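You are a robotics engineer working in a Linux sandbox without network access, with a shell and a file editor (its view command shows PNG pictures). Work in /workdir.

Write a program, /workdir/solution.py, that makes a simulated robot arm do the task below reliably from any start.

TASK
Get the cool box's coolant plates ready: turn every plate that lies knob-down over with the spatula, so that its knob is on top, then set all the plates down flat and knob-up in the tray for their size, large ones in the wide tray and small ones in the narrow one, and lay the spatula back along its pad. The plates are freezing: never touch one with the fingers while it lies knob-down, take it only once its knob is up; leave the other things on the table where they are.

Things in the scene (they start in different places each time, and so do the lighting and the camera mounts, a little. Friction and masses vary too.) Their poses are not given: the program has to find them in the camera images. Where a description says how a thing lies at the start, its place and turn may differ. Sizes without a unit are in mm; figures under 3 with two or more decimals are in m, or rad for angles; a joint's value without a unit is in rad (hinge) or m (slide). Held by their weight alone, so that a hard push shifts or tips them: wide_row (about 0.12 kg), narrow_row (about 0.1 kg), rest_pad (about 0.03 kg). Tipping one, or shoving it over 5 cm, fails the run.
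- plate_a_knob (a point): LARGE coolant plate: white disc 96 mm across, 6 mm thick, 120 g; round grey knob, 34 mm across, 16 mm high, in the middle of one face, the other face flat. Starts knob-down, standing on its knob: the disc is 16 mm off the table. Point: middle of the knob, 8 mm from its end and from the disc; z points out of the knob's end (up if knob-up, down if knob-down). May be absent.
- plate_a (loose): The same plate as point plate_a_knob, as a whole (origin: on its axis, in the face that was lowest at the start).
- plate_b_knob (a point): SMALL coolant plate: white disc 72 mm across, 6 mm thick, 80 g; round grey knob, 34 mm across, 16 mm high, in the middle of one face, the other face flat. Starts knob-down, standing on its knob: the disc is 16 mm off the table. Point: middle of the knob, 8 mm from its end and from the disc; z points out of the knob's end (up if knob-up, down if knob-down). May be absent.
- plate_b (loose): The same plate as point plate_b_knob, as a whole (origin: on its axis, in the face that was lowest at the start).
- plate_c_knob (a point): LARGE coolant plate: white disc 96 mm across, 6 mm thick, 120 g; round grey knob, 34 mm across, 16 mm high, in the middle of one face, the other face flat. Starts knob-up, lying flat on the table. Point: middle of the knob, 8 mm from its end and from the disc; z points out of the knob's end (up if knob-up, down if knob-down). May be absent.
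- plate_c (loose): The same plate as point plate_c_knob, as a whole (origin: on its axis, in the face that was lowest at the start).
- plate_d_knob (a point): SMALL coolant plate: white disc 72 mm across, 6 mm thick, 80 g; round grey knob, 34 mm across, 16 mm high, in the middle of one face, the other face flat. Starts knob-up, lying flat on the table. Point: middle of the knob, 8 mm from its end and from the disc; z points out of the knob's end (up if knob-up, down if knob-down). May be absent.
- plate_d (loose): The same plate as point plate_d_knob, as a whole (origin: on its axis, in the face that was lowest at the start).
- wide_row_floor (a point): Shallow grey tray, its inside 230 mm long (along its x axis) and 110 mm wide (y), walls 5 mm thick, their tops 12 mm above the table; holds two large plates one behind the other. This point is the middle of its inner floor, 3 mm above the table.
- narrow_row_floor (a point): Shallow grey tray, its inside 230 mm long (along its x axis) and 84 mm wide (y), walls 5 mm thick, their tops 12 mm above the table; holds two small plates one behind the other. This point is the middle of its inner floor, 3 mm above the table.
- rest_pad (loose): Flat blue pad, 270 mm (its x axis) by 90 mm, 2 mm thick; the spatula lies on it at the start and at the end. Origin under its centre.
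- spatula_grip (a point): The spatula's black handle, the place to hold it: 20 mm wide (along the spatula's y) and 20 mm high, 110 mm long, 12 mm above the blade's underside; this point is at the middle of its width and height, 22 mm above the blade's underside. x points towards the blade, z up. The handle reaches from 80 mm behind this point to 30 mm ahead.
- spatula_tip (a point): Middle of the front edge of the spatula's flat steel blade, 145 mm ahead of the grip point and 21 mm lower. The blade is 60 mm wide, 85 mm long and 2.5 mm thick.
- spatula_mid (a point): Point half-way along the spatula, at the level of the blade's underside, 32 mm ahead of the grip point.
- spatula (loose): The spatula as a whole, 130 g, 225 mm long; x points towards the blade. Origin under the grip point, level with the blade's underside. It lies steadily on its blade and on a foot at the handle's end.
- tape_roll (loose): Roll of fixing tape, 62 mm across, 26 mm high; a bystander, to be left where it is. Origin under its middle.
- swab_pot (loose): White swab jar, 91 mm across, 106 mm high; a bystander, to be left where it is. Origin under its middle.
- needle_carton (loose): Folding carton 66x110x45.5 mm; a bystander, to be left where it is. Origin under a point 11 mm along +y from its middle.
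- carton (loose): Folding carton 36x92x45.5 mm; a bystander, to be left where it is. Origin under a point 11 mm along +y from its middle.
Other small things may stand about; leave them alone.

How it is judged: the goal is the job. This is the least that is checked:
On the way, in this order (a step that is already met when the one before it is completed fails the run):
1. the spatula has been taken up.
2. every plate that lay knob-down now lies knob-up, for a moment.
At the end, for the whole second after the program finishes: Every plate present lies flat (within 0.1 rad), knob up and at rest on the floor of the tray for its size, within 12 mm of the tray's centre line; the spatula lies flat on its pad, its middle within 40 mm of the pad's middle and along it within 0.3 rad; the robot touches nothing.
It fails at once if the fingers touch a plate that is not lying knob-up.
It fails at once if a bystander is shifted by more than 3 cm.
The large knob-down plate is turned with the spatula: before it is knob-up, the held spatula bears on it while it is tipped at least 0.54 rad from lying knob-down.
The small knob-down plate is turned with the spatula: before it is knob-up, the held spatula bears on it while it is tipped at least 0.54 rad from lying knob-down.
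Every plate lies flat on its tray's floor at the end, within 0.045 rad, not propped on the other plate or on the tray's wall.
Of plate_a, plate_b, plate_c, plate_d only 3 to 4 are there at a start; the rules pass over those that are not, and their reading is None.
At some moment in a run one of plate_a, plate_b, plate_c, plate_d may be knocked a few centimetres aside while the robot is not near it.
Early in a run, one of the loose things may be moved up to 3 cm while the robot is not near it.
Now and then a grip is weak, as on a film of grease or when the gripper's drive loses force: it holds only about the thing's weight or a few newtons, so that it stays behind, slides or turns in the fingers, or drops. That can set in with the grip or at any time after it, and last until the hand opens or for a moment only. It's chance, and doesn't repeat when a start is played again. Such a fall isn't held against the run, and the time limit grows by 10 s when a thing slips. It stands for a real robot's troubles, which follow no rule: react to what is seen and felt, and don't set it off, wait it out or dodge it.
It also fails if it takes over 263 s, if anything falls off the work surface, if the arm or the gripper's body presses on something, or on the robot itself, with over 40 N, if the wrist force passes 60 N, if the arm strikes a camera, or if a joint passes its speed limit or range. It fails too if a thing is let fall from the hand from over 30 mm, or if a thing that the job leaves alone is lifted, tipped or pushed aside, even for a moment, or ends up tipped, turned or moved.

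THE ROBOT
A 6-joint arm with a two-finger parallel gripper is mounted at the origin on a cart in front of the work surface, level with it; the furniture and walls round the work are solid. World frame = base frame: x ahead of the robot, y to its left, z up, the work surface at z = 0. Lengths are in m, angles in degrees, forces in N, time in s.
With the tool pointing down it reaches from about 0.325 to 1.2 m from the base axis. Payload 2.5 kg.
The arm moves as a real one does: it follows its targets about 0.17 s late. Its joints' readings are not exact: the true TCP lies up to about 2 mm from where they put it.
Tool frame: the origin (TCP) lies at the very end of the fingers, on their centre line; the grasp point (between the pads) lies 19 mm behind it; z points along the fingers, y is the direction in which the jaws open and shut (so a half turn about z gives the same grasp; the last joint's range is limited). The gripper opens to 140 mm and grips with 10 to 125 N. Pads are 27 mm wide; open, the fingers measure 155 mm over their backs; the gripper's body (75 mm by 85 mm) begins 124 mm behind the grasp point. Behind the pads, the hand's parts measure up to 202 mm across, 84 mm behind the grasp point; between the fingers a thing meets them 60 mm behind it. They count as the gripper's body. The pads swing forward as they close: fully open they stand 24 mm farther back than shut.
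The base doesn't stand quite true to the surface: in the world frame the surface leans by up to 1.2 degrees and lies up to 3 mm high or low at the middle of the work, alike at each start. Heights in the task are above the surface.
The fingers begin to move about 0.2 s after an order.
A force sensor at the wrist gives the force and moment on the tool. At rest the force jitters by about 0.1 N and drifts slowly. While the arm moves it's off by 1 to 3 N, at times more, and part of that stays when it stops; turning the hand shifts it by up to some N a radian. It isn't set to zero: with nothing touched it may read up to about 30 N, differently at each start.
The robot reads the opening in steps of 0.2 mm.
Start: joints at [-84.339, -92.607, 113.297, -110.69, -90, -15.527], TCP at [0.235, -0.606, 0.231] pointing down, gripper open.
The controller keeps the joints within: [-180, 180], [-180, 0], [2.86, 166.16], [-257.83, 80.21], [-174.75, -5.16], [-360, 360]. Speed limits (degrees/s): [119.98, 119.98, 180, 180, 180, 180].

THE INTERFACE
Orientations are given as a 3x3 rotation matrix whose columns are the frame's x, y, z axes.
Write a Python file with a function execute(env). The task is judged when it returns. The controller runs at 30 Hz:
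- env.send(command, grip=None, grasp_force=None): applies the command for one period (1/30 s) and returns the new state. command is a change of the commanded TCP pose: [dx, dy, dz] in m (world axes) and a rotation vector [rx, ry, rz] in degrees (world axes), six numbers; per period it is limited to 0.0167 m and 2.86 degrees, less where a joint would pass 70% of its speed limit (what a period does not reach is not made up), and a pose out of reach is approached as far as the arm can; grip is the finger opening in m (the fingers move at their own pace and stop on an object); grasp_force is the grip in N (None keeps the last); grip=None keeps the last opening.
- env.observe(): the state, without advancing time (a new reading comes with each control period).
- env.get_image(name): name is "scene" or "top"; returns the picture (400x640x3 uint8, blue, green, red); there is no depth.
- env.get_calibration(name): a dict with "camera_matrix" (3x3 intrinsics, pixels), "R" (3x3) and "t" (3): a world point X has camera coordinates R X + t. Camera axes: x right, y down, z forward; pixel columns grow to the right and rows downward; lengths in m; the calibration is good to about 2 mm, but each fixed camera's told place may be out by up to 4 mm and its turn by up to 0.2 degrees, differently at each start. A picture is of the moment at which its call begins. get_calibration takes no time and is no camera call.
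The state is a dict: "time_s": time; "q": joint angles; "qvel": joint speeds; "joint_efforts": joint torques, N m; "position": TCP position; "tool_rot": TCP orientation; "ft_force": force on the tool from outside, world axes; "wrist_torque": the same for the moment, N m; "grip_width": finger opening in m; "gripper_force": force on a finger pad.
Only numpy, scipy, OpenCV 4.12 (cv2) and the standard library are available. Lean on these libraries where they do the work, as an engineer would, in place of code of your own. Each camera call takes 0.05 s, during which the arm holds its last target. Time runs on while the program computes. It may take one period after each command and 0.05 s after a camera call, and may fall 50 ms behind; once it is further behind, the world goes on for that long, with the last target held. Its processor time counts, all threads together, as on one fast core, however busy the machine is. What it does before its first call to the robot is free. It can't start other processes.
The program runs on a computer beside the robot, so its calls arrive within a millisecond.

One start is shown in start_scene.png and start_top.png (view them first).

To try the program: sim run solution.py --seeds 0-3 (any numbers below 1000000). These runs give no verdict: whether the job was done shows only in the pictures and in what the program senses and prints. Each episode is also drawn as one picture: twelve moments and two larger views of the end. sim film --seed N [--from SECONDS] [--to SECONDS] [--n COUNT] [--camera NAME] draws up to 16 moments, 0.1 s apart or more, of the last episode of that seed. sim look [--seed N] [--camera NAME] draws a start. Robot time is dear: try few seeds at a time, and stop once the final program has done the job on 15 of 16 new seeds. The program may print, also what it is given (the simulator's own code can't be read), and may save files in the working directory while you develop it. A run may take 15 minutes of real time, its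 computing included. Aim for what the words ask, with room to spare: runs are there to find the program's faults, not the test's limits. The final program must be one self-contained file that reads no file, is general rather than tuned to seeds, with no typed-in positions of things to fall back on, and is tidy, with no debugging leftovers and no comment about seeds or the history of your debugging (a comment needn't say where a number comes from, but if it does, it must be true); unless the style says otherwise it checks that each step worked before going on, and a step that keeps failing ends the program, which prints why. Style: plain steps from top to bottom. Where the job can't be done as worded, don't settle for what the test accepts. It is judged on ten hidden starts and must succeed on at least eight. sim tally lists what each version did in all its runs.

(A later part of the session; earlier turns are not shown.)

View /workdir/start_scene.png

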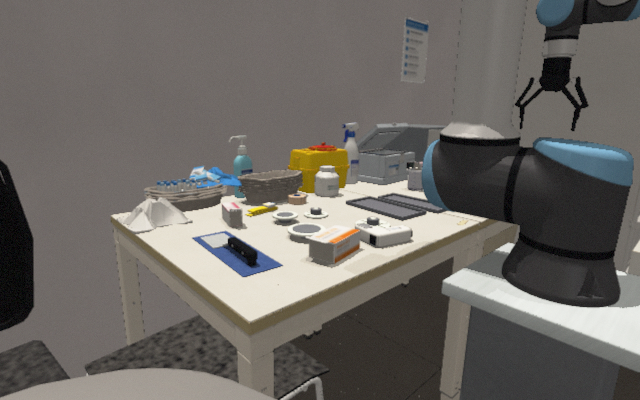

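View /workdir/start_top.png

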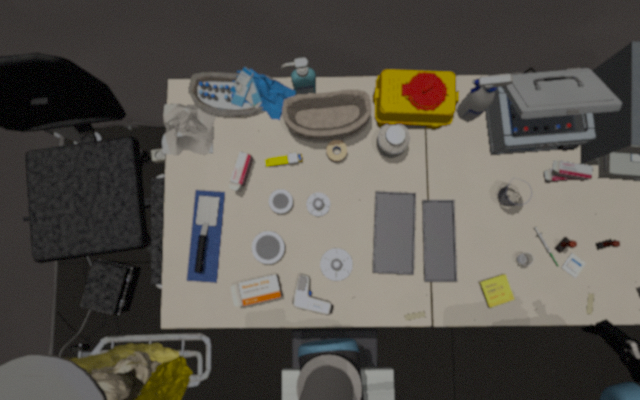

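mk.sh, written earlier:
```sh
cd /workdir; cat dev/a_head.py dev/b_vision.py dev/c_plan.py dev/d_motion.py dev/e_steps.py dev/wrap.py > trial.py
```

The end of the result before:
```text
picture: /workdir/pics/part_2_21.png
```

```bash
cd /workdir; cat > dev/r2.py <<'E'
exec(open('dev/r.py').read()); import glob
exec(open('dev/t.py').read().split("class Env")[1].split("np.set_")[0].join(["class Env",""]))
V=[(f,t,v) for f in glob.glob('dev/r[0-9]*.pkl') for t,v in views(f[5:-4])]+[(s,0,View(Env(pickle.load(open(f'dev/start{s}.pkl','rb'))),3)) for s in range(36)]
R=[]
for f,t,view in V:
    score=lambda pose:(view.match(KNOB, pose, GREY, 0.08) - view.match(KNOB_SPOT, pose, GREY, 0.08)) / 2
    for guess in view.search(KNOB_SPOT, -GREY, 0.02, count=25):
        if score(guess)<.3: continue
        value,pose=refine(score,guess,False)
        if value<.7: continue
        spot, disc = view.colours(pose[:2] + np.array([0 * KNOB.points, 1.5 * KNOB.points]), PLATE_H)
        st=-view.steps(KNOB_SPOT,pose)@GREY; lo,mid=np.percentile(st,[12,50]); k=view.steps(KNOB,pose)@GREY
        pl=np.linalg.norm(view.steps(circle(.027,DISC,DISC),pose),axis=1)
        R.append([value,*pose[:2],np.ptp(np.median(disc-spot,0)),lo/mid,mid,np.percentile(k,12)/mid,np.median(pl),np.percentile(pl,25),view.match_any(circle(0.026, DISC, DISC), pose, 0.2)])
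R=np.array(R); good=(R[:,0]>.88)&(R[:,2]<.35)
print(good.sum()); print(np.percentile(R[good],[0,2,50,98,100],axis=0)); x=R[~good]; print(x[np.argsort(-x[:,0])][:25]); x=R[good]; print(x[np.argsort(-x[:,-1])][:6]);print(x[np.argsort(x[:,4])][:6])
E
python3 dev/r2.py
```

```text
194
[[ 0.887  0.425 -0.361  0.     0.745  0.104  0.304  0.005  0.003  0.055]
 [ 0.953  0.427 -0.355  0.001  0.827  0.141  0.368  0.006  0.003  0.059]
 [ 0.991  0.556  0.009  0.003  0.929  0.219  0.919  0.012  0.006  0.116]
 [ 0.998  0.689  0.291  0.008  0.967  0.346  1.002  0.033  0.013  0.405]
 [ 0.999  0.7    0.291  0.009  0.972  0.362  1.02   0.06   0.026  0.424]]
[[ 0.843  0.279  0.448  0.086  0.389  0.578  0.021  0.234  0.101  0.698]
 [ 0.836  0.354  0.282  0.042  0.476  0.277  0.135  0.083  0.023  0.444]
 [ 0.826  0.279  0.449  0.08   0.373  0.591 -0.031  0.287  0.096  0.724]
 [ 0.819  0.279  0.449  0.08   0.351  0.571 -0.049  0.213  0.107  0.688]
 [ 0.804  0.393  0.519  0.029  0.286  0.484  0.039  0.091  0.014  0.42 ]
 [ 0.796  0.42  -0.227  0.02   0.1    0.921  0.008  0.078  0.011  0.48 ]
 [ 0.793  0.302  0.407  0.061  0.37   0.712 -0.139  0.121  0.013  0.601]
 [ 0.79   0.397  0.518  0.031  0.341  0.46   0.068  0.126  0.051  0.55 ]
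 [ 0.781  0.669  0.524  0.02   0.529  0.101  0.36   0.103  0.047  0.426]
 [ 0.77   0.661  0.523  0.007  0.599  0.091  0.456  0.084  0.047  0.432]
 [ 0.766  0.669  0.524  0.009  0.418  0.105  0.241  0.078  0.029  0.424]
 [ 0.765  0.668  0.524  0.01   0.618  0.091  0.524  0.099  0.035  0.447]
 [ 0.756  0.668  0.524  0.01   0.605  0.095  0.333  0.095  0.04   0.432]
 [ 0.753  0.396  0.514  0.049  0.323  0.423  0.03   0.083  0.014  0.383]
 [ 0.753  0.665  0.528  0.022  0.535  0.098  0.308  0.07   0.03   0.408]
 [ 0.752  0.669  0.524  0.009  0.62   0.093  0.356  0.077  0.026  0.438]
 [ 0.752  0.28   0.409  0.104  0.447  0.56  -0.067  0.2    0.071  0.623]
 [ 0.751  0.396  0.516  0.033  0.244  0.376  0.011  0.102  0.015  0.443]
 [ 0.75   0.279  0.409  0.11   0.446  0.552 -0.067  0.216  0.088  0.627]
 [ 0.75   0.667  0.53   0.017  0.631  0.083  0.368  0.086  0.041  0.432]
 [ 0.75   0.669  0.524  0.015  0.549  0.09   0.305  0.079  0.027  0.419]
 [ 0.75   0.67   0.524  0.027  0.686  0.089  0.266  0.123  0.043  0.504]
 [ 0.748  0.279  0.409  0.104  0.452  0.547 -0.061  0.18   0.097  0.627]
 [ 0.748  0.673  0.525  0.016  0.588  0.093  0.351  0.085  0.038  0.433]
 [ 0.747  0.386 -0.266  0.151  0.254  0.333 -0.052  0.039  0.01   0.486]]
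[[ 0.989  0.619 -0.302  0.002  0.873  0.267  0.522  0.046  0.011  0.424]
 [ 0.991  0.516 -0.311  0.004  0.922  0.264  0.576  0.033  0.011  0.411]
 [ 0.993  0.516 -0.311  0.004  0.929  0.269  0.608  0.034  0.014  0.409]
 [ 0.993  0.516 -0.311  0.005  0.942  0.261  0.626  0.033  0.013  0.406]
 [ 0.993  0.516 -0.311  0.003  0.926  0.267  0.605  0.032  0.013  0.405]
 [ 0.978  0.616 -0.055  0.003  0.929  0.224  0.545  0.06   0.026  0.395]]
[[ 0.976  0.49   0.031  0.007  0.745  0.263  0.348  0.028  0.006  0.279]
 [ 0.998  0.476  0.203  0.007  0.815  0.321  0.794  0.013  0.007  0.197]
 [ 0.998  0.476  0.203  0.003  0.822  0.318  0.764  0.017  0.009  0.209]
 [ 0.998  0.476  0.203  0.005  0.825  0.315  0.794  0.013  0.007  0.198]
 [ 0.999  0.5   -0.038  0.004  0.827  0.332  0.908  0.019  0.012  0.242]
 [ 0.998  0.476  0.203  0.003  0.828  0.317  0.792  0.012  0.007  0.201]]
```

```bash
cd /workdir; python3 - <<'E'
s=open('dev/b_vision.py').read()
s=s.replace('''        plain = view.match_any(circle(0.026, DISC, DISC), pose, 0.2) < 0.5
        if value > 0.8 and tint < 0.08 and plain:
''','''        if value > 0.82 and tint < 0.04 and is_even(-view.steps(KNOB_SPOT, pose) @ GREY):
''')
s=s.replace('''            low, middle = np.percentile(view.steps(face, pose) @ GREY, [12, 50])
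            inside = view.match_any(KNOB_SPOT, pose, 0.2)
            if middle > 0.04 and low > 0.7 * middle and inside < 0.55:
''','''            plain = view.match_any(KNOB_SPOT, pose, 0.2) < 0.55
            if plain and is_even(view.steps(face, pose) @ GREY):
''')
s=s.replace('''def knob_up_plates''','''def is_even(steps):
    """Whether an edge is clear and about equally strong all round."""
    low, middle = np.percentile(steps, [12, 50])
    return middle > 0.04 and low > 0.68 * middle


def knob_up_plates''')
open('dev/b_vision.py','w').write(s)
s=open('dev/c_plan.py').read()
a=s.index('    plan = cv2.Gauss');b=s.index('def tipping_geometry')
s=s[:a]+'''    plan = cv2.GaussianBlur(view.colours(GRID, TRAY_TOP), (0, 0), 0.7)
    slope = np.stack(np.gradient(plan, axis=(0, 1)), axis=-1)
    edges = np.linalg.norm(slope, axis=(2, 3)) > 0.03
    edges &= ~(within(pad, PAD_LENGTH + 0.024, PAD_WIDTH + 0.024) | ignore)
    brighter = GREY @ slope
    for plate in plates:
        # Close beside a plate, an edge that brightens away from it is the end of its shadow.
        span = distance(GRID, plate.xy)
        outwards = np.sum(brighter * (GRID - plate.xy), axis=-1) > 0.5 * span * distance(brighter, 0)
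        edges &= span > plate.size + np.where(outwards, 0.040, 0.010)
    labels, _ = ndimage.label(edges, np.ones((3, 3)))
    return edges & (np.bincount(labels.ravel())[labels] > 25)    # specks are dirt


'''+s[b:]
open('dev/c_plan.py','w').write(s)
E
cat > dev/r1.py <<'E'
exec(open('dev/r.py').read())
exec(open('dev/t.py').read().split("class Env")[1].split("np.set_")[0].join(["class Env",""]))
T=[]
for n,s in((2303363775,23),(2403762586,20),(2529928547,22)):
    V=views(n); v0=View(Env(pickle.load(open(f'dev/start{s}.pkl','rb'))),3); pad=find_pad(v0); tr=find_trays(v0)
    E=[clutter(v,find_plates(v),pad) for v in(v0,V[0][1])]
    row=[]
    for v,tol in((V[2][1],.035),(V[3+(s==20)][1],.035),(V[3+(s==20)][1],.006)):
        pl=find_plates(v); c=clutter(v,pl,pad,within(np.array([.4,.43,0]),.3,.11))&(distance_to(E[0])<.035)&(distance_to(E[1])<tol)
        L=Lanes(c,pad,tr); r=L.choose(pl); print(s,len(pl),r[0],np.degrees(r[2]),L.choose([p for p in pl if not p.knob_up])[0]); row.append(plan(v,c))
    T.append(np.hstack(row))
cv2.imwrite('dev/o.png',np.vstack(T))
E
python3 dev/r1.py; sed -i 's/{k:find_tray(v,k) for k in TRAY}/find_trays(v)/' dev/t3.py; cp dev/o.png dev/z.png; python3 dev/t3.py | cut -d']' -f2- | cat -n
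```

View /workdir/dev/z.png

```text
23 3 -0.02466792227201571 -90.0 -0.024549038341847594
23 3 -0.02900450770565894 -90.0 -0.028948480918604913
23 3 -0.012314720343782032 90.0 -0.01056125681106002
20 3 -0.0003961919969895551 95.0 -0.0008807291213003274
20 3 0.002012951391711727 95.0 0.0015543526759672
20 3 0.002012951391711727 95.0 0.0015543526759672
22 4 0.018241894130012242 90.0 0.02068723957590661
22 4 0.014465587726133173 85.0 0.014172811110025382
22 4 0.018122077446591552 90.0 0.020607959404801403
     1	 [(-3, 45)] 40 0.87
     2	 [(11, 110), (11, 55)] 40 0.94
     3	 [(16, 40)] 40 0.83
     4	 [(3, 50), (3, -100)] 20 0.9
     5	 [(26, -120), (28, -70)] 26 0.84
     6	 [(24, -70), (40, 120)] 24 0.93
     7	 [(18, -75), (18, -155)] 23 0.92
     8	 [(-1, -80), (11, 110)] -2 0.94
     9	 [(20, 110), (38, -110)] 28 0.94
    10	 [(11, -130), (11, -100)] 11 0.9
    11	 [(10, -75), (10, -50)] 10 0.97
    12	 [(-9, 95), (8, -70)] -9 0.89
    13	 [(6, 90)] 24 0.83
    14	 [(29, -95), (31, -55)] 31 0.88
    15	 [(40, -105)] 40 0.83
    16	 [(35, 45), (35, -60)] 35 0.93
    17	 [(-3, 50)] 31 0.88
    18	 [(12, -50)] 40 0.9
    19	 [(20, -65), (20, 100)] 19 0.99
    20	 [(31, 125)] 31 0.91
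    21	 [(1, -140)] 0 0.88
    22	 [(20, -90)] 19 0.86
    23	 [(18, 85), (18, 55)] 29 0.93
    24	 [(-27, -125), (23, -95)] -27 1.08
    25	 [(29, -105)] 37 0.91
    26	 [(31, -55)] 31 0.92
    27	 [(-6, 120), (-6, -35)] 5 1.02
    28	 [(30, -90), (30, 85)] 40 0.91
    29	 [(-2, -80), (24, -80)] -2 0.98
    30	 [(30, -75)] 32 0.88
    31	 [(-10, -65), (21, -160)] 19 1.04
    32	 [(-4, 125), (-4, -50)] 30 0.96
    33	 [(25, 55)] 40 0.87
    34	 [(-22, 80), (35, -110)] 7 1.02
    35	 [(29, -60), (29, -95)] 29 0.91
    36	 [(5, -90), (5, -130)] 30 0.94
```

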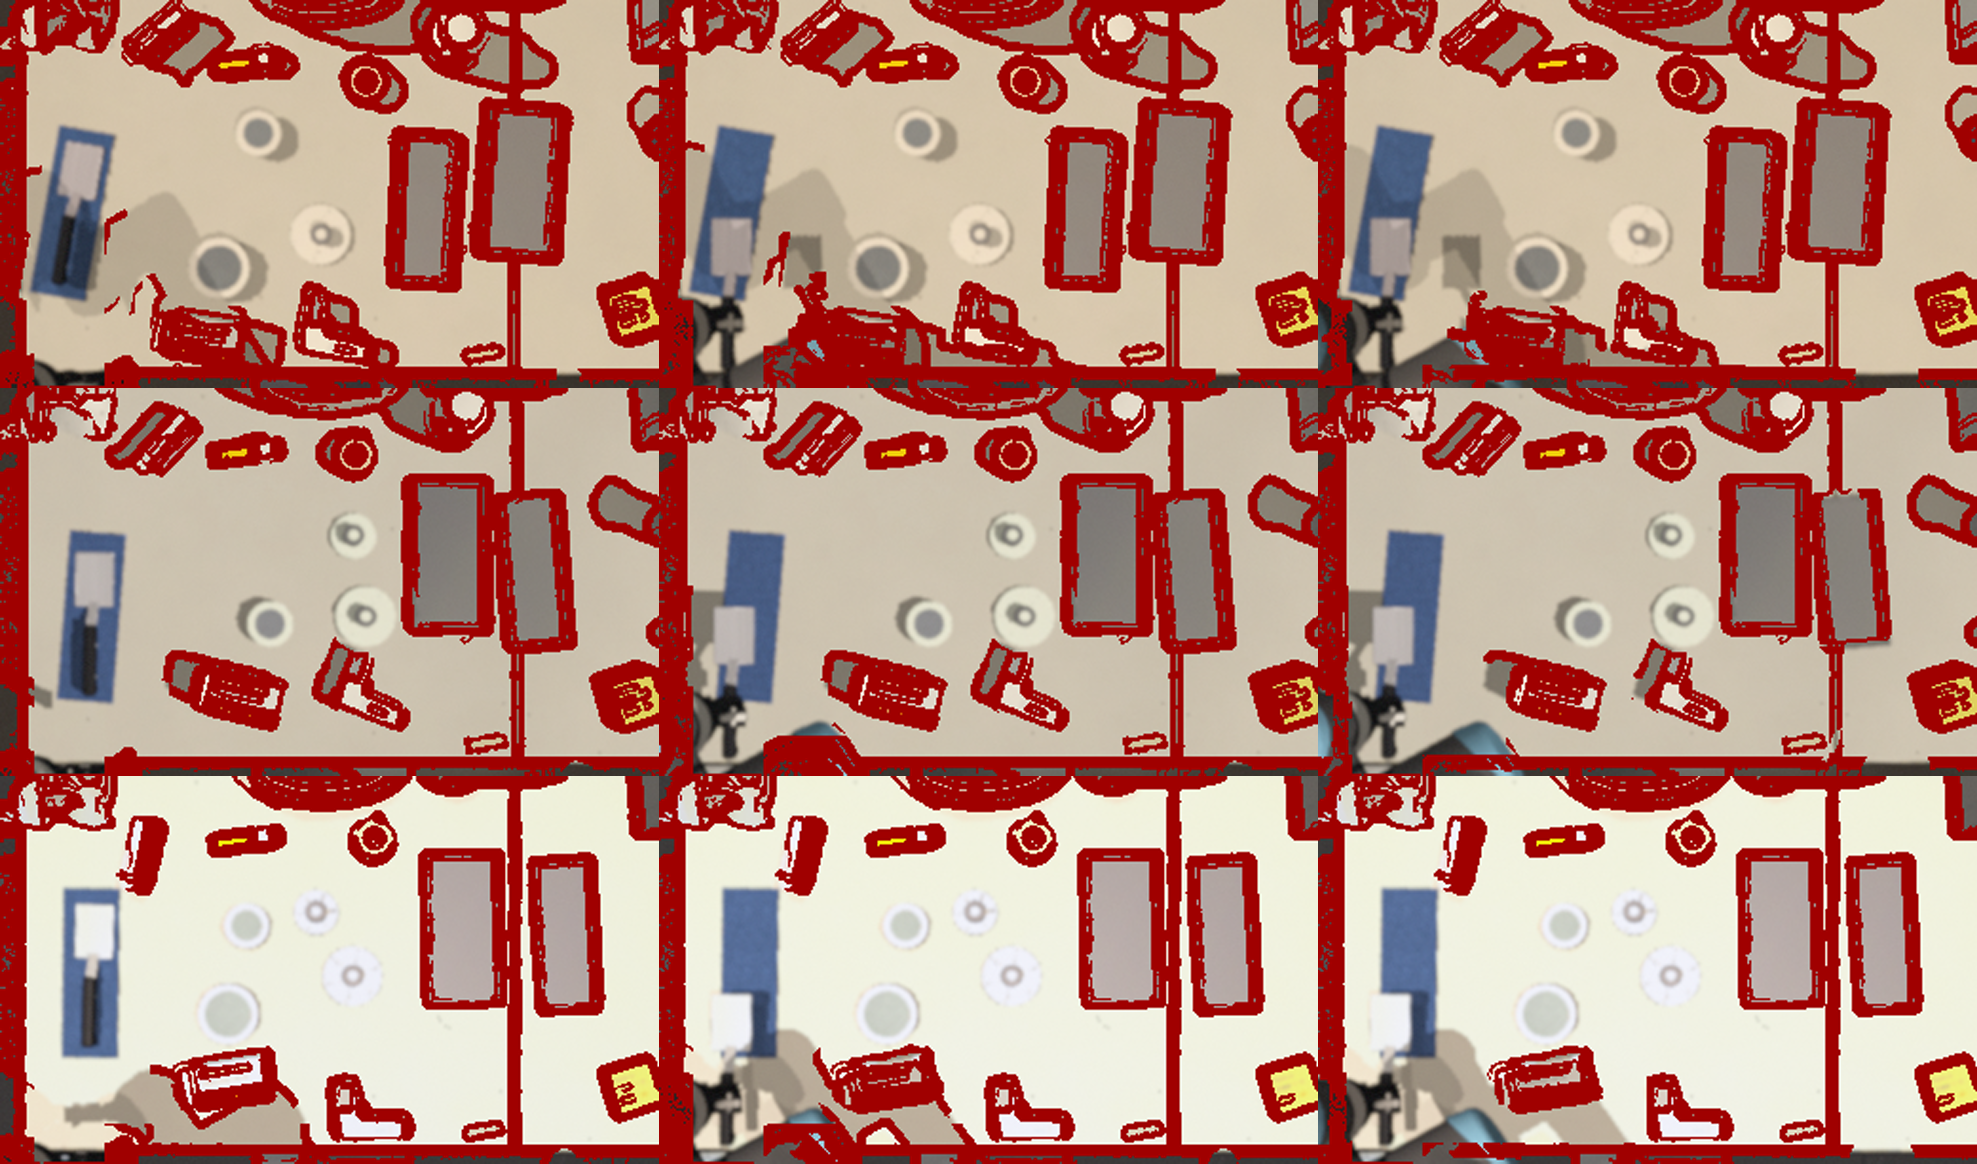

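```bash
cd /workdir; python3 - <<'E'
s=open('dev/c_plan.py').read()
s=s.replace('''def landing(plate, heading):
    """The plate after it has been turned over towards a heading."""
    ahead = NUDGE + tipping_geometry(plate.size)[1] + DISC + plate.size
    return Plate(plate.xy + ahead * unit(heading), plate.size, True)
''','''def travel_in_turning(size):
    return tipping_geometry(size)[1] + DISC + size
''')
a=s.index('class Lanes')
s=s[:a]+'''# A way to turn a plate: the spatula's heading, its offset to the left, and how far it first
# pushes the plate along. Room is the least gap that this leaves to other things.
Lane = namedtuple("Lane", "room plate heading side push")


class Lanes:
    """Finds the roomiest way to turn the plates over."""

    HEADING, SIDE, PUSH = np.array(list(product(
        np.radians(np.arange(-180, 180, 5)), SIDES, PUSHES))).T
    PLENTY = 0.040

    def __init__(self, cells, pad, trays):
        # The handle passes over small things, but not over those as broad as the jar, nor over
        # what stands at the back of the table.
        regions, _ = ndimage.label(~(cells | ndimage.binary_closing(cells, iterations=2)))
        low = regions == 1 + np.argmax(np.bincount(regions.ravel())[1:])
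        for size, tray in trays.items():
            low |= within(tray, TRAY_LENGTH + 0.020, TRAY_WIDTH[size] + 0.020)
        cores = distance_to(np.pad(low, ((0, 40), (0, 0)))) > 0.046
        self.to_bulky = distance_to(cores)[:len(GRID_X)] - 0.046
        self.to_clutter = distance_to(cells)
        self.to_pad = distance_to(within(pad, PAD_LENGTH, PAD_WIDTH))

    def spots(self, plate, start, stop, left=0.0):
        """Points along every lane, from start to stop ahead of the plate: (8, lanes, 2)."""
        ahead = np.linspace(start, stop + 0 * self.PUSH, 8)
        forward, leftward = unit(self.HEADING).T, unit(self.HEADING + np.pi / 2).T
        return plate.xy + ahead[..., None] * forward + np.reshape(left, (-1, 1)) * leftward

    def rooms(self, plate, others):
        def gap(field, xy):
            cells = np.moveaxis((xy - GRID[0, 0]) / CELL, -1, 0)
            return ndimage.map_coordinates(field, cells, order=1, mode="nearest").min(axis=0)

        def blade(length):
            return np.vstack([self.spots(plate, tip - length, -KNOB_R, self.SIDE + y)
                              for y in (-BLADE_WIDTH / 2, 0, BLADE_WIDTH / 2)])

        tip = -plate.size - STAND_OFF
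        fall = self.spots(plate, 0.035, self.PUSH + travel_in_turning(plate.size) + 0.005)
        handle = self.spots(plate, tip - 0.210, tip - 0.080, self.SIDE)
        hand = self.spots(plate, tip - TIP_X, tip, self.SIDE)[0]
        gaps = [gap(self.to_clutter, fall) - plate.size,
                gap(self.to_clutter, self.spots(plate, tip - 0.060, tip, self.SIDE)) - BLADE_WIDTH / 2,
                gap(self.to_clutter, self.spots(plate, tip - 0.105, tip - 0.080, self.SIDE)) - 0.010,
                gap(self.to_clutter, blade(0.080)),
                np.maximum(gap(self.to_clutter, handle), 0.020),
                gap(self.to_bulky, handle) - 0.030,
                np.where((hand[:, 0] > NEAREST_X) & (hand[:, 1] < GRID_Y[-1]), 1, -1),
                # Brushing the pad or a plate does less harm than a bystander, hence the allowances.
                gap(self.to_pad, fall) - plate.size + 0.020]
        for other in others:
            top = KNOB_R if other.knob_up else other.size
            gaps += [distance(fall, other.xy).min(axis=0) - plate.size - other.size + 0.012,
                     distance(blade(0.020), other.xy).min(axis=0) - other.size + 0.004,
                     distance(blade(0.070), other.xy).min(axis=0) - top + 0.004]
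        gaps = np.minimum(gaps, self.PLENTY)
        plainness = -0.2 * np.abs(self.SIDE) - 0.05 * (self.PUSH - NUDGE)
        return gaps.min(axis=0) + 0.1 * (gaps.mean(axis=0) - self.PLENTY) + plainness

    def choose(self, plates):
        """The turn to do next, leaving room for the one after it."""
        best = Lane(-np.inf, None, 0, 0, 0)
        for plate in (plate for plate in plates if not plate.knob_up):
            others = [other for other in plates if other is not plate]
            rooms = self.rooms(plate, others)
            # Of each heading's variants only the best is followed up.
            variants = len(SIDES) * len(PUSHES)
            leaders = np.arange(0, len(rooms), variants) + rooms.reshape(-1, variants).argmax(axis=1)
            for k in sorted(leaders, key=lambda k: -rooms[k])[:12]:
                room = rooms[k]
                if room > best.room and not all(other.knob_up for other in others):
                    lands = plate.xy + (self.PUSH[k] + travel_in_turning(plate.size)) * unit(self.HEADING[k])
                    room = min(room, self.choose(others + [Plate(lands, plate.size, True)]).room)
                if room > best.room:
                    best = Lane(room, plate, self.HEADING[k], self.SIDE[k], self.PUSH[k])
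        return best


'''
s=s.replace("# A way to turn","SIDES, PUSHES = (0, -0.010, 0.010), (NUDGE, 0.035, 0.060)\n# A way to turn")
open('dev/c_plan.py','w').write(s)
E
cat > dev/t3.py <<'E'
exec(open('dev/t.py').read().split("if __name__")[0]); src=open('dev/c_plan.py').read(); exec(src)
D=[]
for s in range(36):
    v=View(Env(pickle.load(open(f'dev/start{s}.pkl','rb'))),3)
    pl=find_plates(v);pad=find_pad(v); D.append((pl,pad,find_trays(v),clutter(v,pl,pad)))
for opt in("(0,), (NUDGE,)","(0, -0.010, 0.010), (NUDGE,)","(0, -0.010, 0.010), (NUDGE, 0.035, 0.060)"):
    exec(src.replace("(0, -0.010, 0.010), (NUDGE, 0.035, 0.060)",opt)); a=[];b=[];t=time.time()
    for pl,pad,tr,c in D:
        L=Lanes(c,pad,tr); a.append(round(1000*L.choose(pl).room)); b.append(round(1000*L.choose([p for p in pl if not p.knob_up]).room))
    print(opt,(time.time()-t)/36);print(np.array([range(36),a,b]))
E
python3 dev/t3.py
```

```text
(0,), (NUDGE,) 0.030329439375135634
[[  0   1   2   3   4   5   6   7   8   9  10  11  12  13  14  15  16  17  18  19  20  21  22  23  24  25  26  27  28  29  30  31  32  33  34  35]
 [  1  11  20   6  28  24  20  -1  18  14  10  -9   6  30  40  35  -3  14  20  26   5  20  18 -25  33  31  -5  29   0  29  -8  -4  24 -20  29   5]
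 [ 40  40  40  20  29  24  25  -2  30  14  10  -9  24  31  40  35  36  40  19  26   4  20  27 -25  40  30   5  40  -1  29  19  32  40  10  29  32]]
(0, -0.010, 0.010), (NUDGE,) 0.03789174556732178
[[  0   1   2   3   4   5   6   7   8   9  10  11  12  13  14  15  16  17  18  19  20  21  22  23  24  25  26  27  28  29  30  31  32  33  34  35]
 [  2  13  20   6  28  24  20   3  18  14  12  -2   6  31  40  35   0  14  20  26   5  20  20 -25  33  34  -4  29   2  29  -8  -4  24 -20  30   5]
 [ 40  40  40  22  29  24  30   3  30  14  12  -3  25  31  40  35  36  40  20  26   4  20  28 -25  40  34   5  40   2  31  19  34  40  15  30  33]]
(0, -0.010, 0.010), (NUDGE, 0.035, 0.060) 0.061780452728271484
[[  0   1   2   3   4   5   6   7   8   9  10  11  12  13  14  15  16  17  18  19  20  21  22  23  24  25  26  27  28  29  30  31  32  33  34  35]
 [  2  13  20   6  28  24  20   3  18  14  12  -2   6  31  40  35   0  14  20  26   5  20  20 -25  33  34  -4  29   2  29  -8  -4  24 -20  30   5]
 [ 40  40  40  22  29  24  30   3  30  14  12  -3  25  31  40  35  36  40  20  26   4  20  28 -25  40  34   5  40   2  31  19  34  40  15  30  33]]
```

```bash
cd /workdir; python3 - <<'E'
s=open('dev/c_plan.py').read()
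def rep(a,b):
    global s
    assert a in s,a
    s=s.replace(a,b)
rep('''def travel_in_turning(size):
    return tipping_geometry(size)[1] + DISC + size
''','''def landing_distance(size):
    """How far ahead of its old place a plate comes to lie when it has been turned."""
    return NUDGE + tipping_geometry(size)[1] + DISC + size
''')
a=s.index("SIDES, PUSHES");b=s.index("class Lanes")
s=s[:a]+'''# A way to turn a plate: the spatula's heading and its offset to the left of the plate's middle.
# Room is the least gap that this leaves to other things.
Lane = namedtuple("Lane", "room plate heading side")


'''+s[b:]
rep('''    HEADING, SIDE, PUSH = np.array(list(product(
        np.radians(np.arange(-180, 180, 5)), SIDES, PUSHES))).T''','''    HEADING, SIDE = np.array(list(product(np.radians(np.arange(-180, 180, 5)), (0, -0.01, 0.01)))).T''')
rep('''        """Points along every lane, from start to stop ahead of the plate: (8, lanes, 2)."""
        ahead = np.linspace(start, stop + 0 * self.PUSH, 8)
''','''        """Points along every lane, from start to stop ahead of the plate: (point, lane, 2)."""
        ahead = np.linspace(start, stop, 12).reshape(-1, 1, 1)
''')
rep("ahead[..., None] * forward","ahead * forward")
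rep("self.PUSH + travel_in_turning(plate.size) + 0.005","landing_distance(plate.size) + 0.005")
rep('''        plainness = -0.2 * np.abs(self.SIDE) - 0.05 * (self.PUSH - NUDGE)
        return gaps.min(axis=0) + 0.1 * (gaps.mean(axis=0) - self.PLENTY) + plainness''','''        # Between lanes that are about as tight, prefer one that is otherwise open and central.
        return gaps.min(axis=0) + 0.1 * (gaps.mean(axis=0) - self.PLENTY) - 0.2 * np.abs(self.SIDE)''')
rep("Lane(-np.inf, None, 0, 0, 0)","Lane(-np.inf, None, 0, 0)")
a=s.index("            # Of each heading");b=s.index("                room = rooms[k]")
s=s[:a]+"            for k in np.argsort(-rooms)[:45]:\n"+s[b:]
rep("(self.PUSH[k] + travel_in_turning(plate.size))","landing_distance(plate.size)")
rep(", self.PUSH[k])",")")
a=s.index("        tip = -plate.size - STAND_OFF");b=s.index("        for other in others:")
s=s[:a]+'''        tip = -plate.size - STAND_OFF
        fall = self.spots(plate, 0.035, landing_distance(plate.size) + 0.005)
        spine = self.spots(plate, tip - 0.060, tip, self.SIDE)
        neck = self.spots(plate, tip - 0.105, tip - 0.080, self.SIDE)
        handle = self.spots(plate, tip - 0.210, tip - 0.105, self.SIDE)
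        hand = self.spots(plate, tip - TIP_X, tip, self.SIDE)[0]
        gaps = [gap(self.to_clutter, fall) - plate.size,
                gap(self.to_clutter, spine) - BLADE_WIDTH / 2,
                gap(self.to_clutter, blade(0.080)),
                gap(self.to_clutter, neck) - 0.010,
                np.maximum(gap(self.to_clutter, handle), 0.020),
                gap(self.to_bulky, handle) - 0.030,
                np.where((hand[:, 0] > NEAREST_X) & (hand[:, 1] < GRID_Y[-1]), 1, -1),
                # Brushing the pad or a plate does less harm than a bystander, hence the allowances.
                gap(self.to_pad, fall) - plate.size + 0.020]
'''+s[b:]
open('dev/c_plan.py','w').write(s)

s=open('dev/e_steps.py').read()
a=s.index("        self.outlines = []");b=s.index("    def knob_down")
s=s[:a]+'''        self.steady = True                 # the cells in which an outline may be a real thing's
        self.note_outlines(MAY_MOVE)
        self.camera_error = np.zeros(2)    # where a plate is seen, less where the hand put it

    def note_outlines(self, leeway):
        """An outline seen later, far from all those seen now, can only be the arm's shadow."""
        self.steady &= distance_to(clutter(self.view, self.plates, self.pad)) < leeway

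    def look(self, aside):
        """Move aside and find the plates. If the arm's shadow hides one, look from elsewhere too."""
        if self.arm.holding:
            elsewhere = aside + (-0.02, 0.04, 0.03, 0, 0)
        else:
            elsewhere = ASIDE_RIGHT if aside is ASIDE_LEFT else ASIDE_LEFT
        self.plates = []
        for pose in (aside, elsewhere):
            self.arm.travel(pose)
            self.view = View(self.arm.env)
            seen = find_plates(self.view)
            LOG("look", self.view, seen)
            self.plates = seen if len(seen) >= self.count else distinct(seen + self.plates)
            if len(self.plates) >= self.count:
                self.count = min(max(len(seen), self.count), 4)
                return

'''+s[b:]
a=s.index("    def lanes");b=s.index("def gap_to_plates")
s=s[:a]+'''    def best_lane(self, plates=None):
        x, y, _, heading, _ = self.arm.pose
        spatula = self.arm.holding and within(np.array([x + MID_X, y + 0.02, heading]), 0.30, 0.11)
        cells = clutter(self.view, self.plates, self.pad, ignore=spatula) & self.steady
        lane = Lanes(cells, self.pad, self.trays).choose(plates or self.plates)
        LOG("lane", round(lane.room * 1000), lane.plate.xy, np.degrees(lane.heading), lane.side, lane.plate.xy + landing_distance(lane.plate.size) * unit(lane.heading))
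        return lane


'''+s[b:]
rep("class Scene:","MAY_MOVE = 0.035    # early on, a loose thing may be moved this far\n\n\nclass Scene:")
rep('''    def turn_over(self, plate, heading):''','''    def turn_over(self, plate, heading, side):''')
rep("self.hand_pose(plate.xy + ahead * unit(heading), z,","self.hand_pose(plate.xy + turned((ahead, side), heading), z,")
rep('''        # Lift along the arc, and on a little in case the plate has slid.
''','''        # Lift along the arc, briskly, so that the plate has no time to roll off on its rim, and
        # go on a little in case it has slid.
''')
rep("(0.012, 0)), speed=0.045)\n        arm.wait(0.4)","(0.012, 0)), speed=0.10)\n        arm.wait(0.6)")
rep('''        arm, scene = self.arm, self.scene
        cold = scene.knob_down()
        scene.look(ASIDE_LEFT)
''','''        """Take it up from where the last look showed it."""
        arm, scene = self.arm, self.scene
''')
rep("cold + scene.knob_down()","scene.knob_down()")
a=s.index("def turn_plates");b=s.index("def return_spatula")
s=s[:a]+'''def make_room(arm, scene, spatula):
    """The turns look tight. Rule out the arm's shadow as the cause; if the knob-up plates are
    in the way, put those in their trays before the others are turned."""
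    if arm.holding:
        return_spatula(arm, scene, spatula)
    scene.look(ASIDE_RIGHT)
    scene.note_outlines(0.007)
    scene.look(ASIDE_LEFT)
    room = scene.best_lane().room
    if room < TIGHT and scene.best_lane(scene.knob_down()).room > room + WORTHWHILE:
        print("No safe room to turn a plate: the knob-up ones go to their trays first.")
        stow_plates(arm, scene)


def turn_plates(arm, scene, spatula):
    """Turn every knob-down plate over, looking after each turn at whether it worked."""
    made_room = regrip = False
    expected = np.inf    # how many plates should still be knob-down
    for _ in range(12):
        try:
            if regrip and arm.holding:
                spatula.lay_down()
            regrip = False
            scene.look(ASIDE_WITH_SPATULA if arm.holding else ASIDE_LEFT)
            if not scene.knob_down():
                return
            if len(scene.knob_down()) > expected:
                raise Mishap("the plate did not go over")
            lane = scene.best_lane()
            if lane.room < (0 if arm.holding else TIGHT) and not made_room:
                made_room = True
                make_room(arm, scene, spatula)
            elif lane.room < TOO_TIGHT:
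                raise Failed("there is no room to turn a plate without touching something else")
            elif not arm.holding:
                spatula.take()
            else:
                expected = len(scene.knob_down()) - 1
                spatula.turn_over(lane.plate, lane.heading, lane.side)
        except Mishap as mishap:
            print(f"Using the spatula: {mishap}.")
            regrip, expected = True, np.inf
    raise Failed("the plates will not turn over")


'''+s[b:]
rep("TIGHT, TOO_TIGHT = 0.008, -0.015    # room round a turn; outlines are seen about 6 mm too big","# Room round a turn. Blur makes things look about 6 mm bigger than they are, and shadows more.\nTIGHT, TOO_TIGHT, WORTHWHILE = 0.008, -0.015, 0.003")
rep("        scene.note_outlines()\n        for","        scene.note_outlines(MAY_MOVE)\n        for")
open('dev/e_steps.py','w').write(s)
s=open('dev/c_plan.py').read()
assert 'without_arm_shadow' not in s
s=open('dev/b_vision.py').read()
a=s.index("def find_plates")
s=s[:a]+'''def distinct(plates):
    """The plates, without those that are an earlier one seen again."""
    kept = []
    for plate in plates:
        if all(distance(plate.xy, other.xy) > SMALL for other in kept):
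            kept.append(plate)
    return kept


def find_plates(view):
    return distinct([*knob_up_plates(view), *knob_down_plates(view)])


'''
open('dev/b_vision.py','w').write(s)
s=open('dev/d_motion.py').read()
rep("[0.37, 0.41, 0.08, 0, 0]","[0.355, 0.41, 0.08, 0, 0]")
open('dev/d_motion.py','w').write(s)
E
sh dev/mk.sh; sim run --help | head -3; time sim run trial.py --seeds 7,11,21,23 | grep -v -e trays\ \\[ -e ' place 0.000'
```

```text
usage: sim run [-h] [--seeds SEEDS] [--film] program

positional arguments:
seed 7: stopped at 252.23 s: the program stopped with an error, or used up its computing time (252.23 s, 12.67 s of it while the program computed)
  peaks (forces smoothed over 0.04 s; joint_speed as a share of its limit): {'wrist_N': 17.47, 'joint_speed': 0.48}
  printed:
    Traceback (most recent call last):
      File "/workdir/trial.py", line 873, in execute
        pickle.dump({'s':np.array(_R['s']),'v':_R['v']},open('/workdir/dev/r%d.pkl'%n,'wb'))
        ~~~~~~~~~~~^^^^^^^^^^^^^^^^^^^^^^^^^^^^^^^^^^^^^^^^^^^^^^^^^^^^^^^^^^^^^^^^^^^^^^^^^
    OSError: [Errno 27] File too large
    id 1884942988
    4.4 look S(441,50) L(584,45) l(682,183) s(481,158)
    8.0 look S(441,50) L(584,45) l(682,183) s(481,158)
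    8.1 lane 2 [0.6817 0.1826] -85.0 -0.01 [0.6918 0.0672]
    11.7 look S(441,50) L(584,45) l(682,183) s(481,158)
    15.3 look S(441,50) L(584,45) l(682,183) s(481,158)
    15.4 lane 2 [0.6817 0.1826] -85.0 -0.01 [0.6918 0.0672]
    15.5 lane 2 [0.6817 0.1826] -85.0 -0.01 [0.6918 0.0672]
    16.4 look S(441,50) L(584,45) l(682,182) s(481,158)
    16.5 lane 4 [0.6817 0.1825] -85.0 -0.01 [0.6918 0.0671]
    17.2 spatula [0.468  0.4409 0.0109]
    25.7 look S(441,50) L(584,45) l(682,183) s(481,158)
    25.7 lane 3 [0.6817 0.1825] -85.0 -0.01 [0.6918 0.0671]
    32.9 touch -0.0006701980573414132
    45.9 look S(441,50) L(584,45) L(690,68) s(447,141)
    45.9 lane -14 [0.4467 0.1406] 95.0 0.0 [0.4385 0.2341]
    The spatula has drooped in the fingers.
    54.0 touch 0.008191364326135306
    Using the spatula: the spatula's tip did not meet the table where it should.
    63.1 lay 0.015093160389320444
    66.1 look S(441,49) L(584,45) L(690,68) s(447,141)
    66.2 lane -14 [0.4465 0.1407] 95.0 0.0 [0.4383 0.2341]
    66.8 spatula [ 0.4689  0.4425 -0.0783]
    75.3 look S(441,49) L(584,45) L(690,68) s(447,141)
    75.4 lane -14 [0.4465 0.1407] 95.0 0.0 [0.4383 0.2341]
    The spatula has drooped in the fingers.
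    83.5 touch 0.007837844765696642
    Using the spatula: the spatula's tip did not meet the table where it should.
    92.6 lay 0.015088418569836328
    95.7 look S(441,49) L(584,45) L(690,68) s(447,141)
    95.7 lane -13 [0.4467 0.1407] 95.0 0.0 [0.4385 0.2342]
    96.4 spatula [ 0.4698  0.442  -0.0894]
    104.9 look S(441,49) L(584,45) L(690,68) s(447,141)
    104.9 lane -13 [0.4467 0.1406] 95.0 0.0 [0.4385 0.2341]
    The spatula has drooped in the fingers.
    114.6 touch -0.001249426130682553
    126.5 look S(441,49) L(584,45) L(690,68) s(444,176)
    Using the spatula: the plate did not go over.
    132.5 lay 0.020412400500810272
    136.5 look S(441,49) L(584,45) L(690,68) s(444,176)
    136.5 lane -3 [0.4438 0.1765] 80.0 0.0 [0.4601 0.2689]
    137.3 spatula [ 0.4722  0.442  -0.08  ]
    145.8 look S(441,49) L(584,45) L(690,68) s(444,177)
    145.8 lane -4 [0.4436 0.1765] 80.0 0.0 [0.4599 0.269 ]
    152.8 touch 0.0023274894703777596
    164.6 look S(457,269) S(441,49) L(584,45) L(690,68)
    171.7 lay 0.012479142937025713
    174.7 look S(457,269) S(441,49) L(584,45) L(690,68)
    175.4 onpad 2.2607364729408795e-06 0.0005099793822397657 0.008959759585259963
    179.0 look S(457,269) S(441,49) L(584,45) L(690,68)
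    195.6 look S(457,269) S(441,49) L(471,-117) L(690,68)
    213.4 look S(496,-356) S(457,269) L(471,-117) L(690,68)
    227.1 place 0.0032196637342796017
    230.4 look S(496,-357) L(578,-121) S(457,269) L(471,-117)
    250.7 look S(598,-350) S(496,-357) L(578,-121) L(471,-117)
    252.2 onpad 0.00013963980455813547 0.0003543954215466353 0.009450033556317905
    Done: 4 plates in their trays, the spatula on its pad.
seed 11: ran (139.51 s, 8.68 s of it while the program computed)
  peaks (forces smoothed over 0.04 s; joint_speed as a share of its limit): {'wrist_N': 19.36, 'joint_speed': 0.48}
  printed:
    id 1817005870
    4.5 look S(522,50) l(419,110) s(642,185)
    8.1 look S(522,50) l(419,110) s(642,185)
    8.1 lane -2 [0.4189 0.1099] 90.0 -0.01 [0.4189 0.2258]
    11.7 look S(522,50) l(419,110) s(642,185)
    15.3 look S(522,50) l(419,110) s(642,185)
    15.4 lane -2 [0.4188 0.11  ] 90.0 -0.01 [0.4188 0.2259]
    15.5 lane -3 [0.4188 0.11  ] 90.0 -0.01 [0.4188 0.2259]
    16.4 look S(522,50) l(419,110) s(642,185)
    16.5 lane -2 [0.4189 0.1099] 90.0 -0.01 [0.4189 0.2258]
    17.2 spatula [0.4558 0.4013 0.1039]
    25.5 look S(562,60) l(419,110) s(642,185)
    25.5 lane -2 [0.419  0.1099] 90.0 -0.01 [0.419  0.2258]
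    The spatula has drooped in the fingers.
    35.1 touch 0.0012380138711101177
    The spatula has drooped in the fingers.
    50.6 look S(562,60) L(417,232) s(642,185)
    50.6 lane 11 [0.6423 0.1854] -75.0 -0.01 [0.6666 0.0947]
    57.4 touch 0.0009010003521685364
    68.8 look S(562,61) S(670,88) L(417,232)
    75.8 lay 0.012673437229172505
    78.7 look S(562,60) S(670,88) L(417,232)
    79.4 onpad 0.0005150306873540978 0.00033233141350860366 0.003492814220154017
    83.0 look S(562,61) S(670,88) L(417,232)
    99.7 look S(424,-133) S(670,88) L(417,232)
    117.4 look S(424,-133) S(530,-139) L(417,232)
    136.7 look L(478,-324) S(424,-133) S(530,-139)
    138.2 onpad 0.0003162515397720388 0.00039980783772956027 0.009916481378816844
    Done: 3 plates in their trays, the spatula on its pad.
seed 21: ran (110.19 s, 7.99 s of it while the program computed)
  peaks (forces smoothed over 0.04 s; joint_speed as a share of its limit): {'wrist_N': 19.92, 'joint_speed': 0.48}
  printed:
    id 1850671394
    4.5 look S(646,-6) L(498,34) l(661,242)
    8.1 look S(646,-6) L(498,33) l(661,242)
    8.1 lane 20 [0.6605 0.2415] -85.0 0.0 [0.6706 0.1261]
    8.9 spatula [0.5026 0.4142 0.1474]
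    17.6 look S(646,-6) L(498,34) l(661,242)
    17.6 lane 20 [0.6606 0.2416] -85.0 0.0 [0.6707 0.1262]
    24.9 touch -0.0014896987171246004
    37.8 look L(670,133) S(646,-6) L(498,34)
    45.1 lay 0.01244071373099015
    48.3 look L(702,119) S(646,-6) L(498,34)
    49.0 onpad 0.00016968696003451537 0.005148629620427056 -0.0029084587638905646
    52.6 look L(702,119) S(646,-6) L(498,34)
    69.6 look S(519,-191) L(702,119) L(498,34)
    87.6 look S(519,-191) L(702,119) L(570,-353)
    107.3 look L(679,-361) S(519,-191) L(570,-353)
    108.9 onpad 0.00020780799758153776 0.005337918931643395 -0.00294295211976614
    Done: 3 plates in their trays, the spatula on its pad.
seed 23: ran (162.08 s, 11.63 s of it while the program computed)
  peaks (forces smoothed over 0.04 s; joint_speed as a share of its limit): {'wrist_N': 17.9, 'joint_speed': 0.48}
  printed:
    id 1650764811
    4.4 look L(490,31) l(437,192) s(649,131)
    8.0 look L(490,32) l(437,192) s(649,131)
    8.1 lane -22 [0.4373 0.1924] -90.0 0.0 [0.4373 0.0765]
    11.7 look L(490,31) l(437,192) s(649,131)
    15.3 look L(490,32) l(437,192) s(649,131)
    15.4 lane -11 [0.4372 0.1922] 85.0 -0.01 [0.4473 0.3077]
    15.5 lane -6 [0.4372 0.1922] -80.0 0.01 [0.4573 0.0781]
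    No safe room to turn a plate: the knob-up ones go to their trays first.
    19.1 look L(490,31) l(437,192) s(649,131)
    Carrying a large plate: it slipped out of the fingers.
    29.2 look L(491,31) l(437,192) s(649,131)
    Carrying a large plate: it slipped out of the fingers.
    39.4 look L(464,-8) l(437,192) s(649,131)
    56.2 look L(520,-283) l(437,192) s(649,131)
    60.6 look L(520,-283) l(437,192) s(649,131)
    60.7 lane -6 [0.4372 0.1922] -80.0 0.01 [0.4574 0.0781]
    61.4 spatula [ 0.4918  0.4316 -0.165 ]
    70.1 look L(520,-283) l(437,192) s(649,131)
    70.2 lane -6 [0.4372 0.1923] -80.0 0.01 [0.4574 0.0782]
    77.3 touch -0.0010894420591787135
    90.2 look L(520,-283) L(458,77) s(649,131)
    90.2 lane 37 [0.6491 0.131 ] -95.0 -0.01 [0.6409 0.0375]
    97.7 touch -0.001289687362011377
    109.4 look L(520,-283) S(642,39) L(458,77)
    116.6 lay 0.012466092800127298
    119.8 look L(520,-283) S(642,39) L(458,77)
    120.4 onpad 4.3089700173922856e-05 0.0002459180026052961 0.0012537099174183552
    124.0 look L(520,-283) S(642,39) L(458,77)
    141.0 look L(520,-283) S(475,-132) L(458,77)
    159.2 look L(628,-290) L(520,-283) S(475,-132)
    160.8 onpad 0.0003561116814469599 9.357287182723755e-05 0.0023916285119658376
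    Done: 3 plates in their trays, the spatula on its pad.
seed 7 drawn, picture: /workdir/pics/film_46_7.png
seed 11 drawn, picture: /workdir/pics/film_46_11.png
seed 21 drawn, picture: /workdir/pics/film_46_21.png
seed 23 drawn, picture: /workdir/pics/film_46_23.png
4 run

real	6m39.006s
user	0m0.030s
sys	0m0.004s
```

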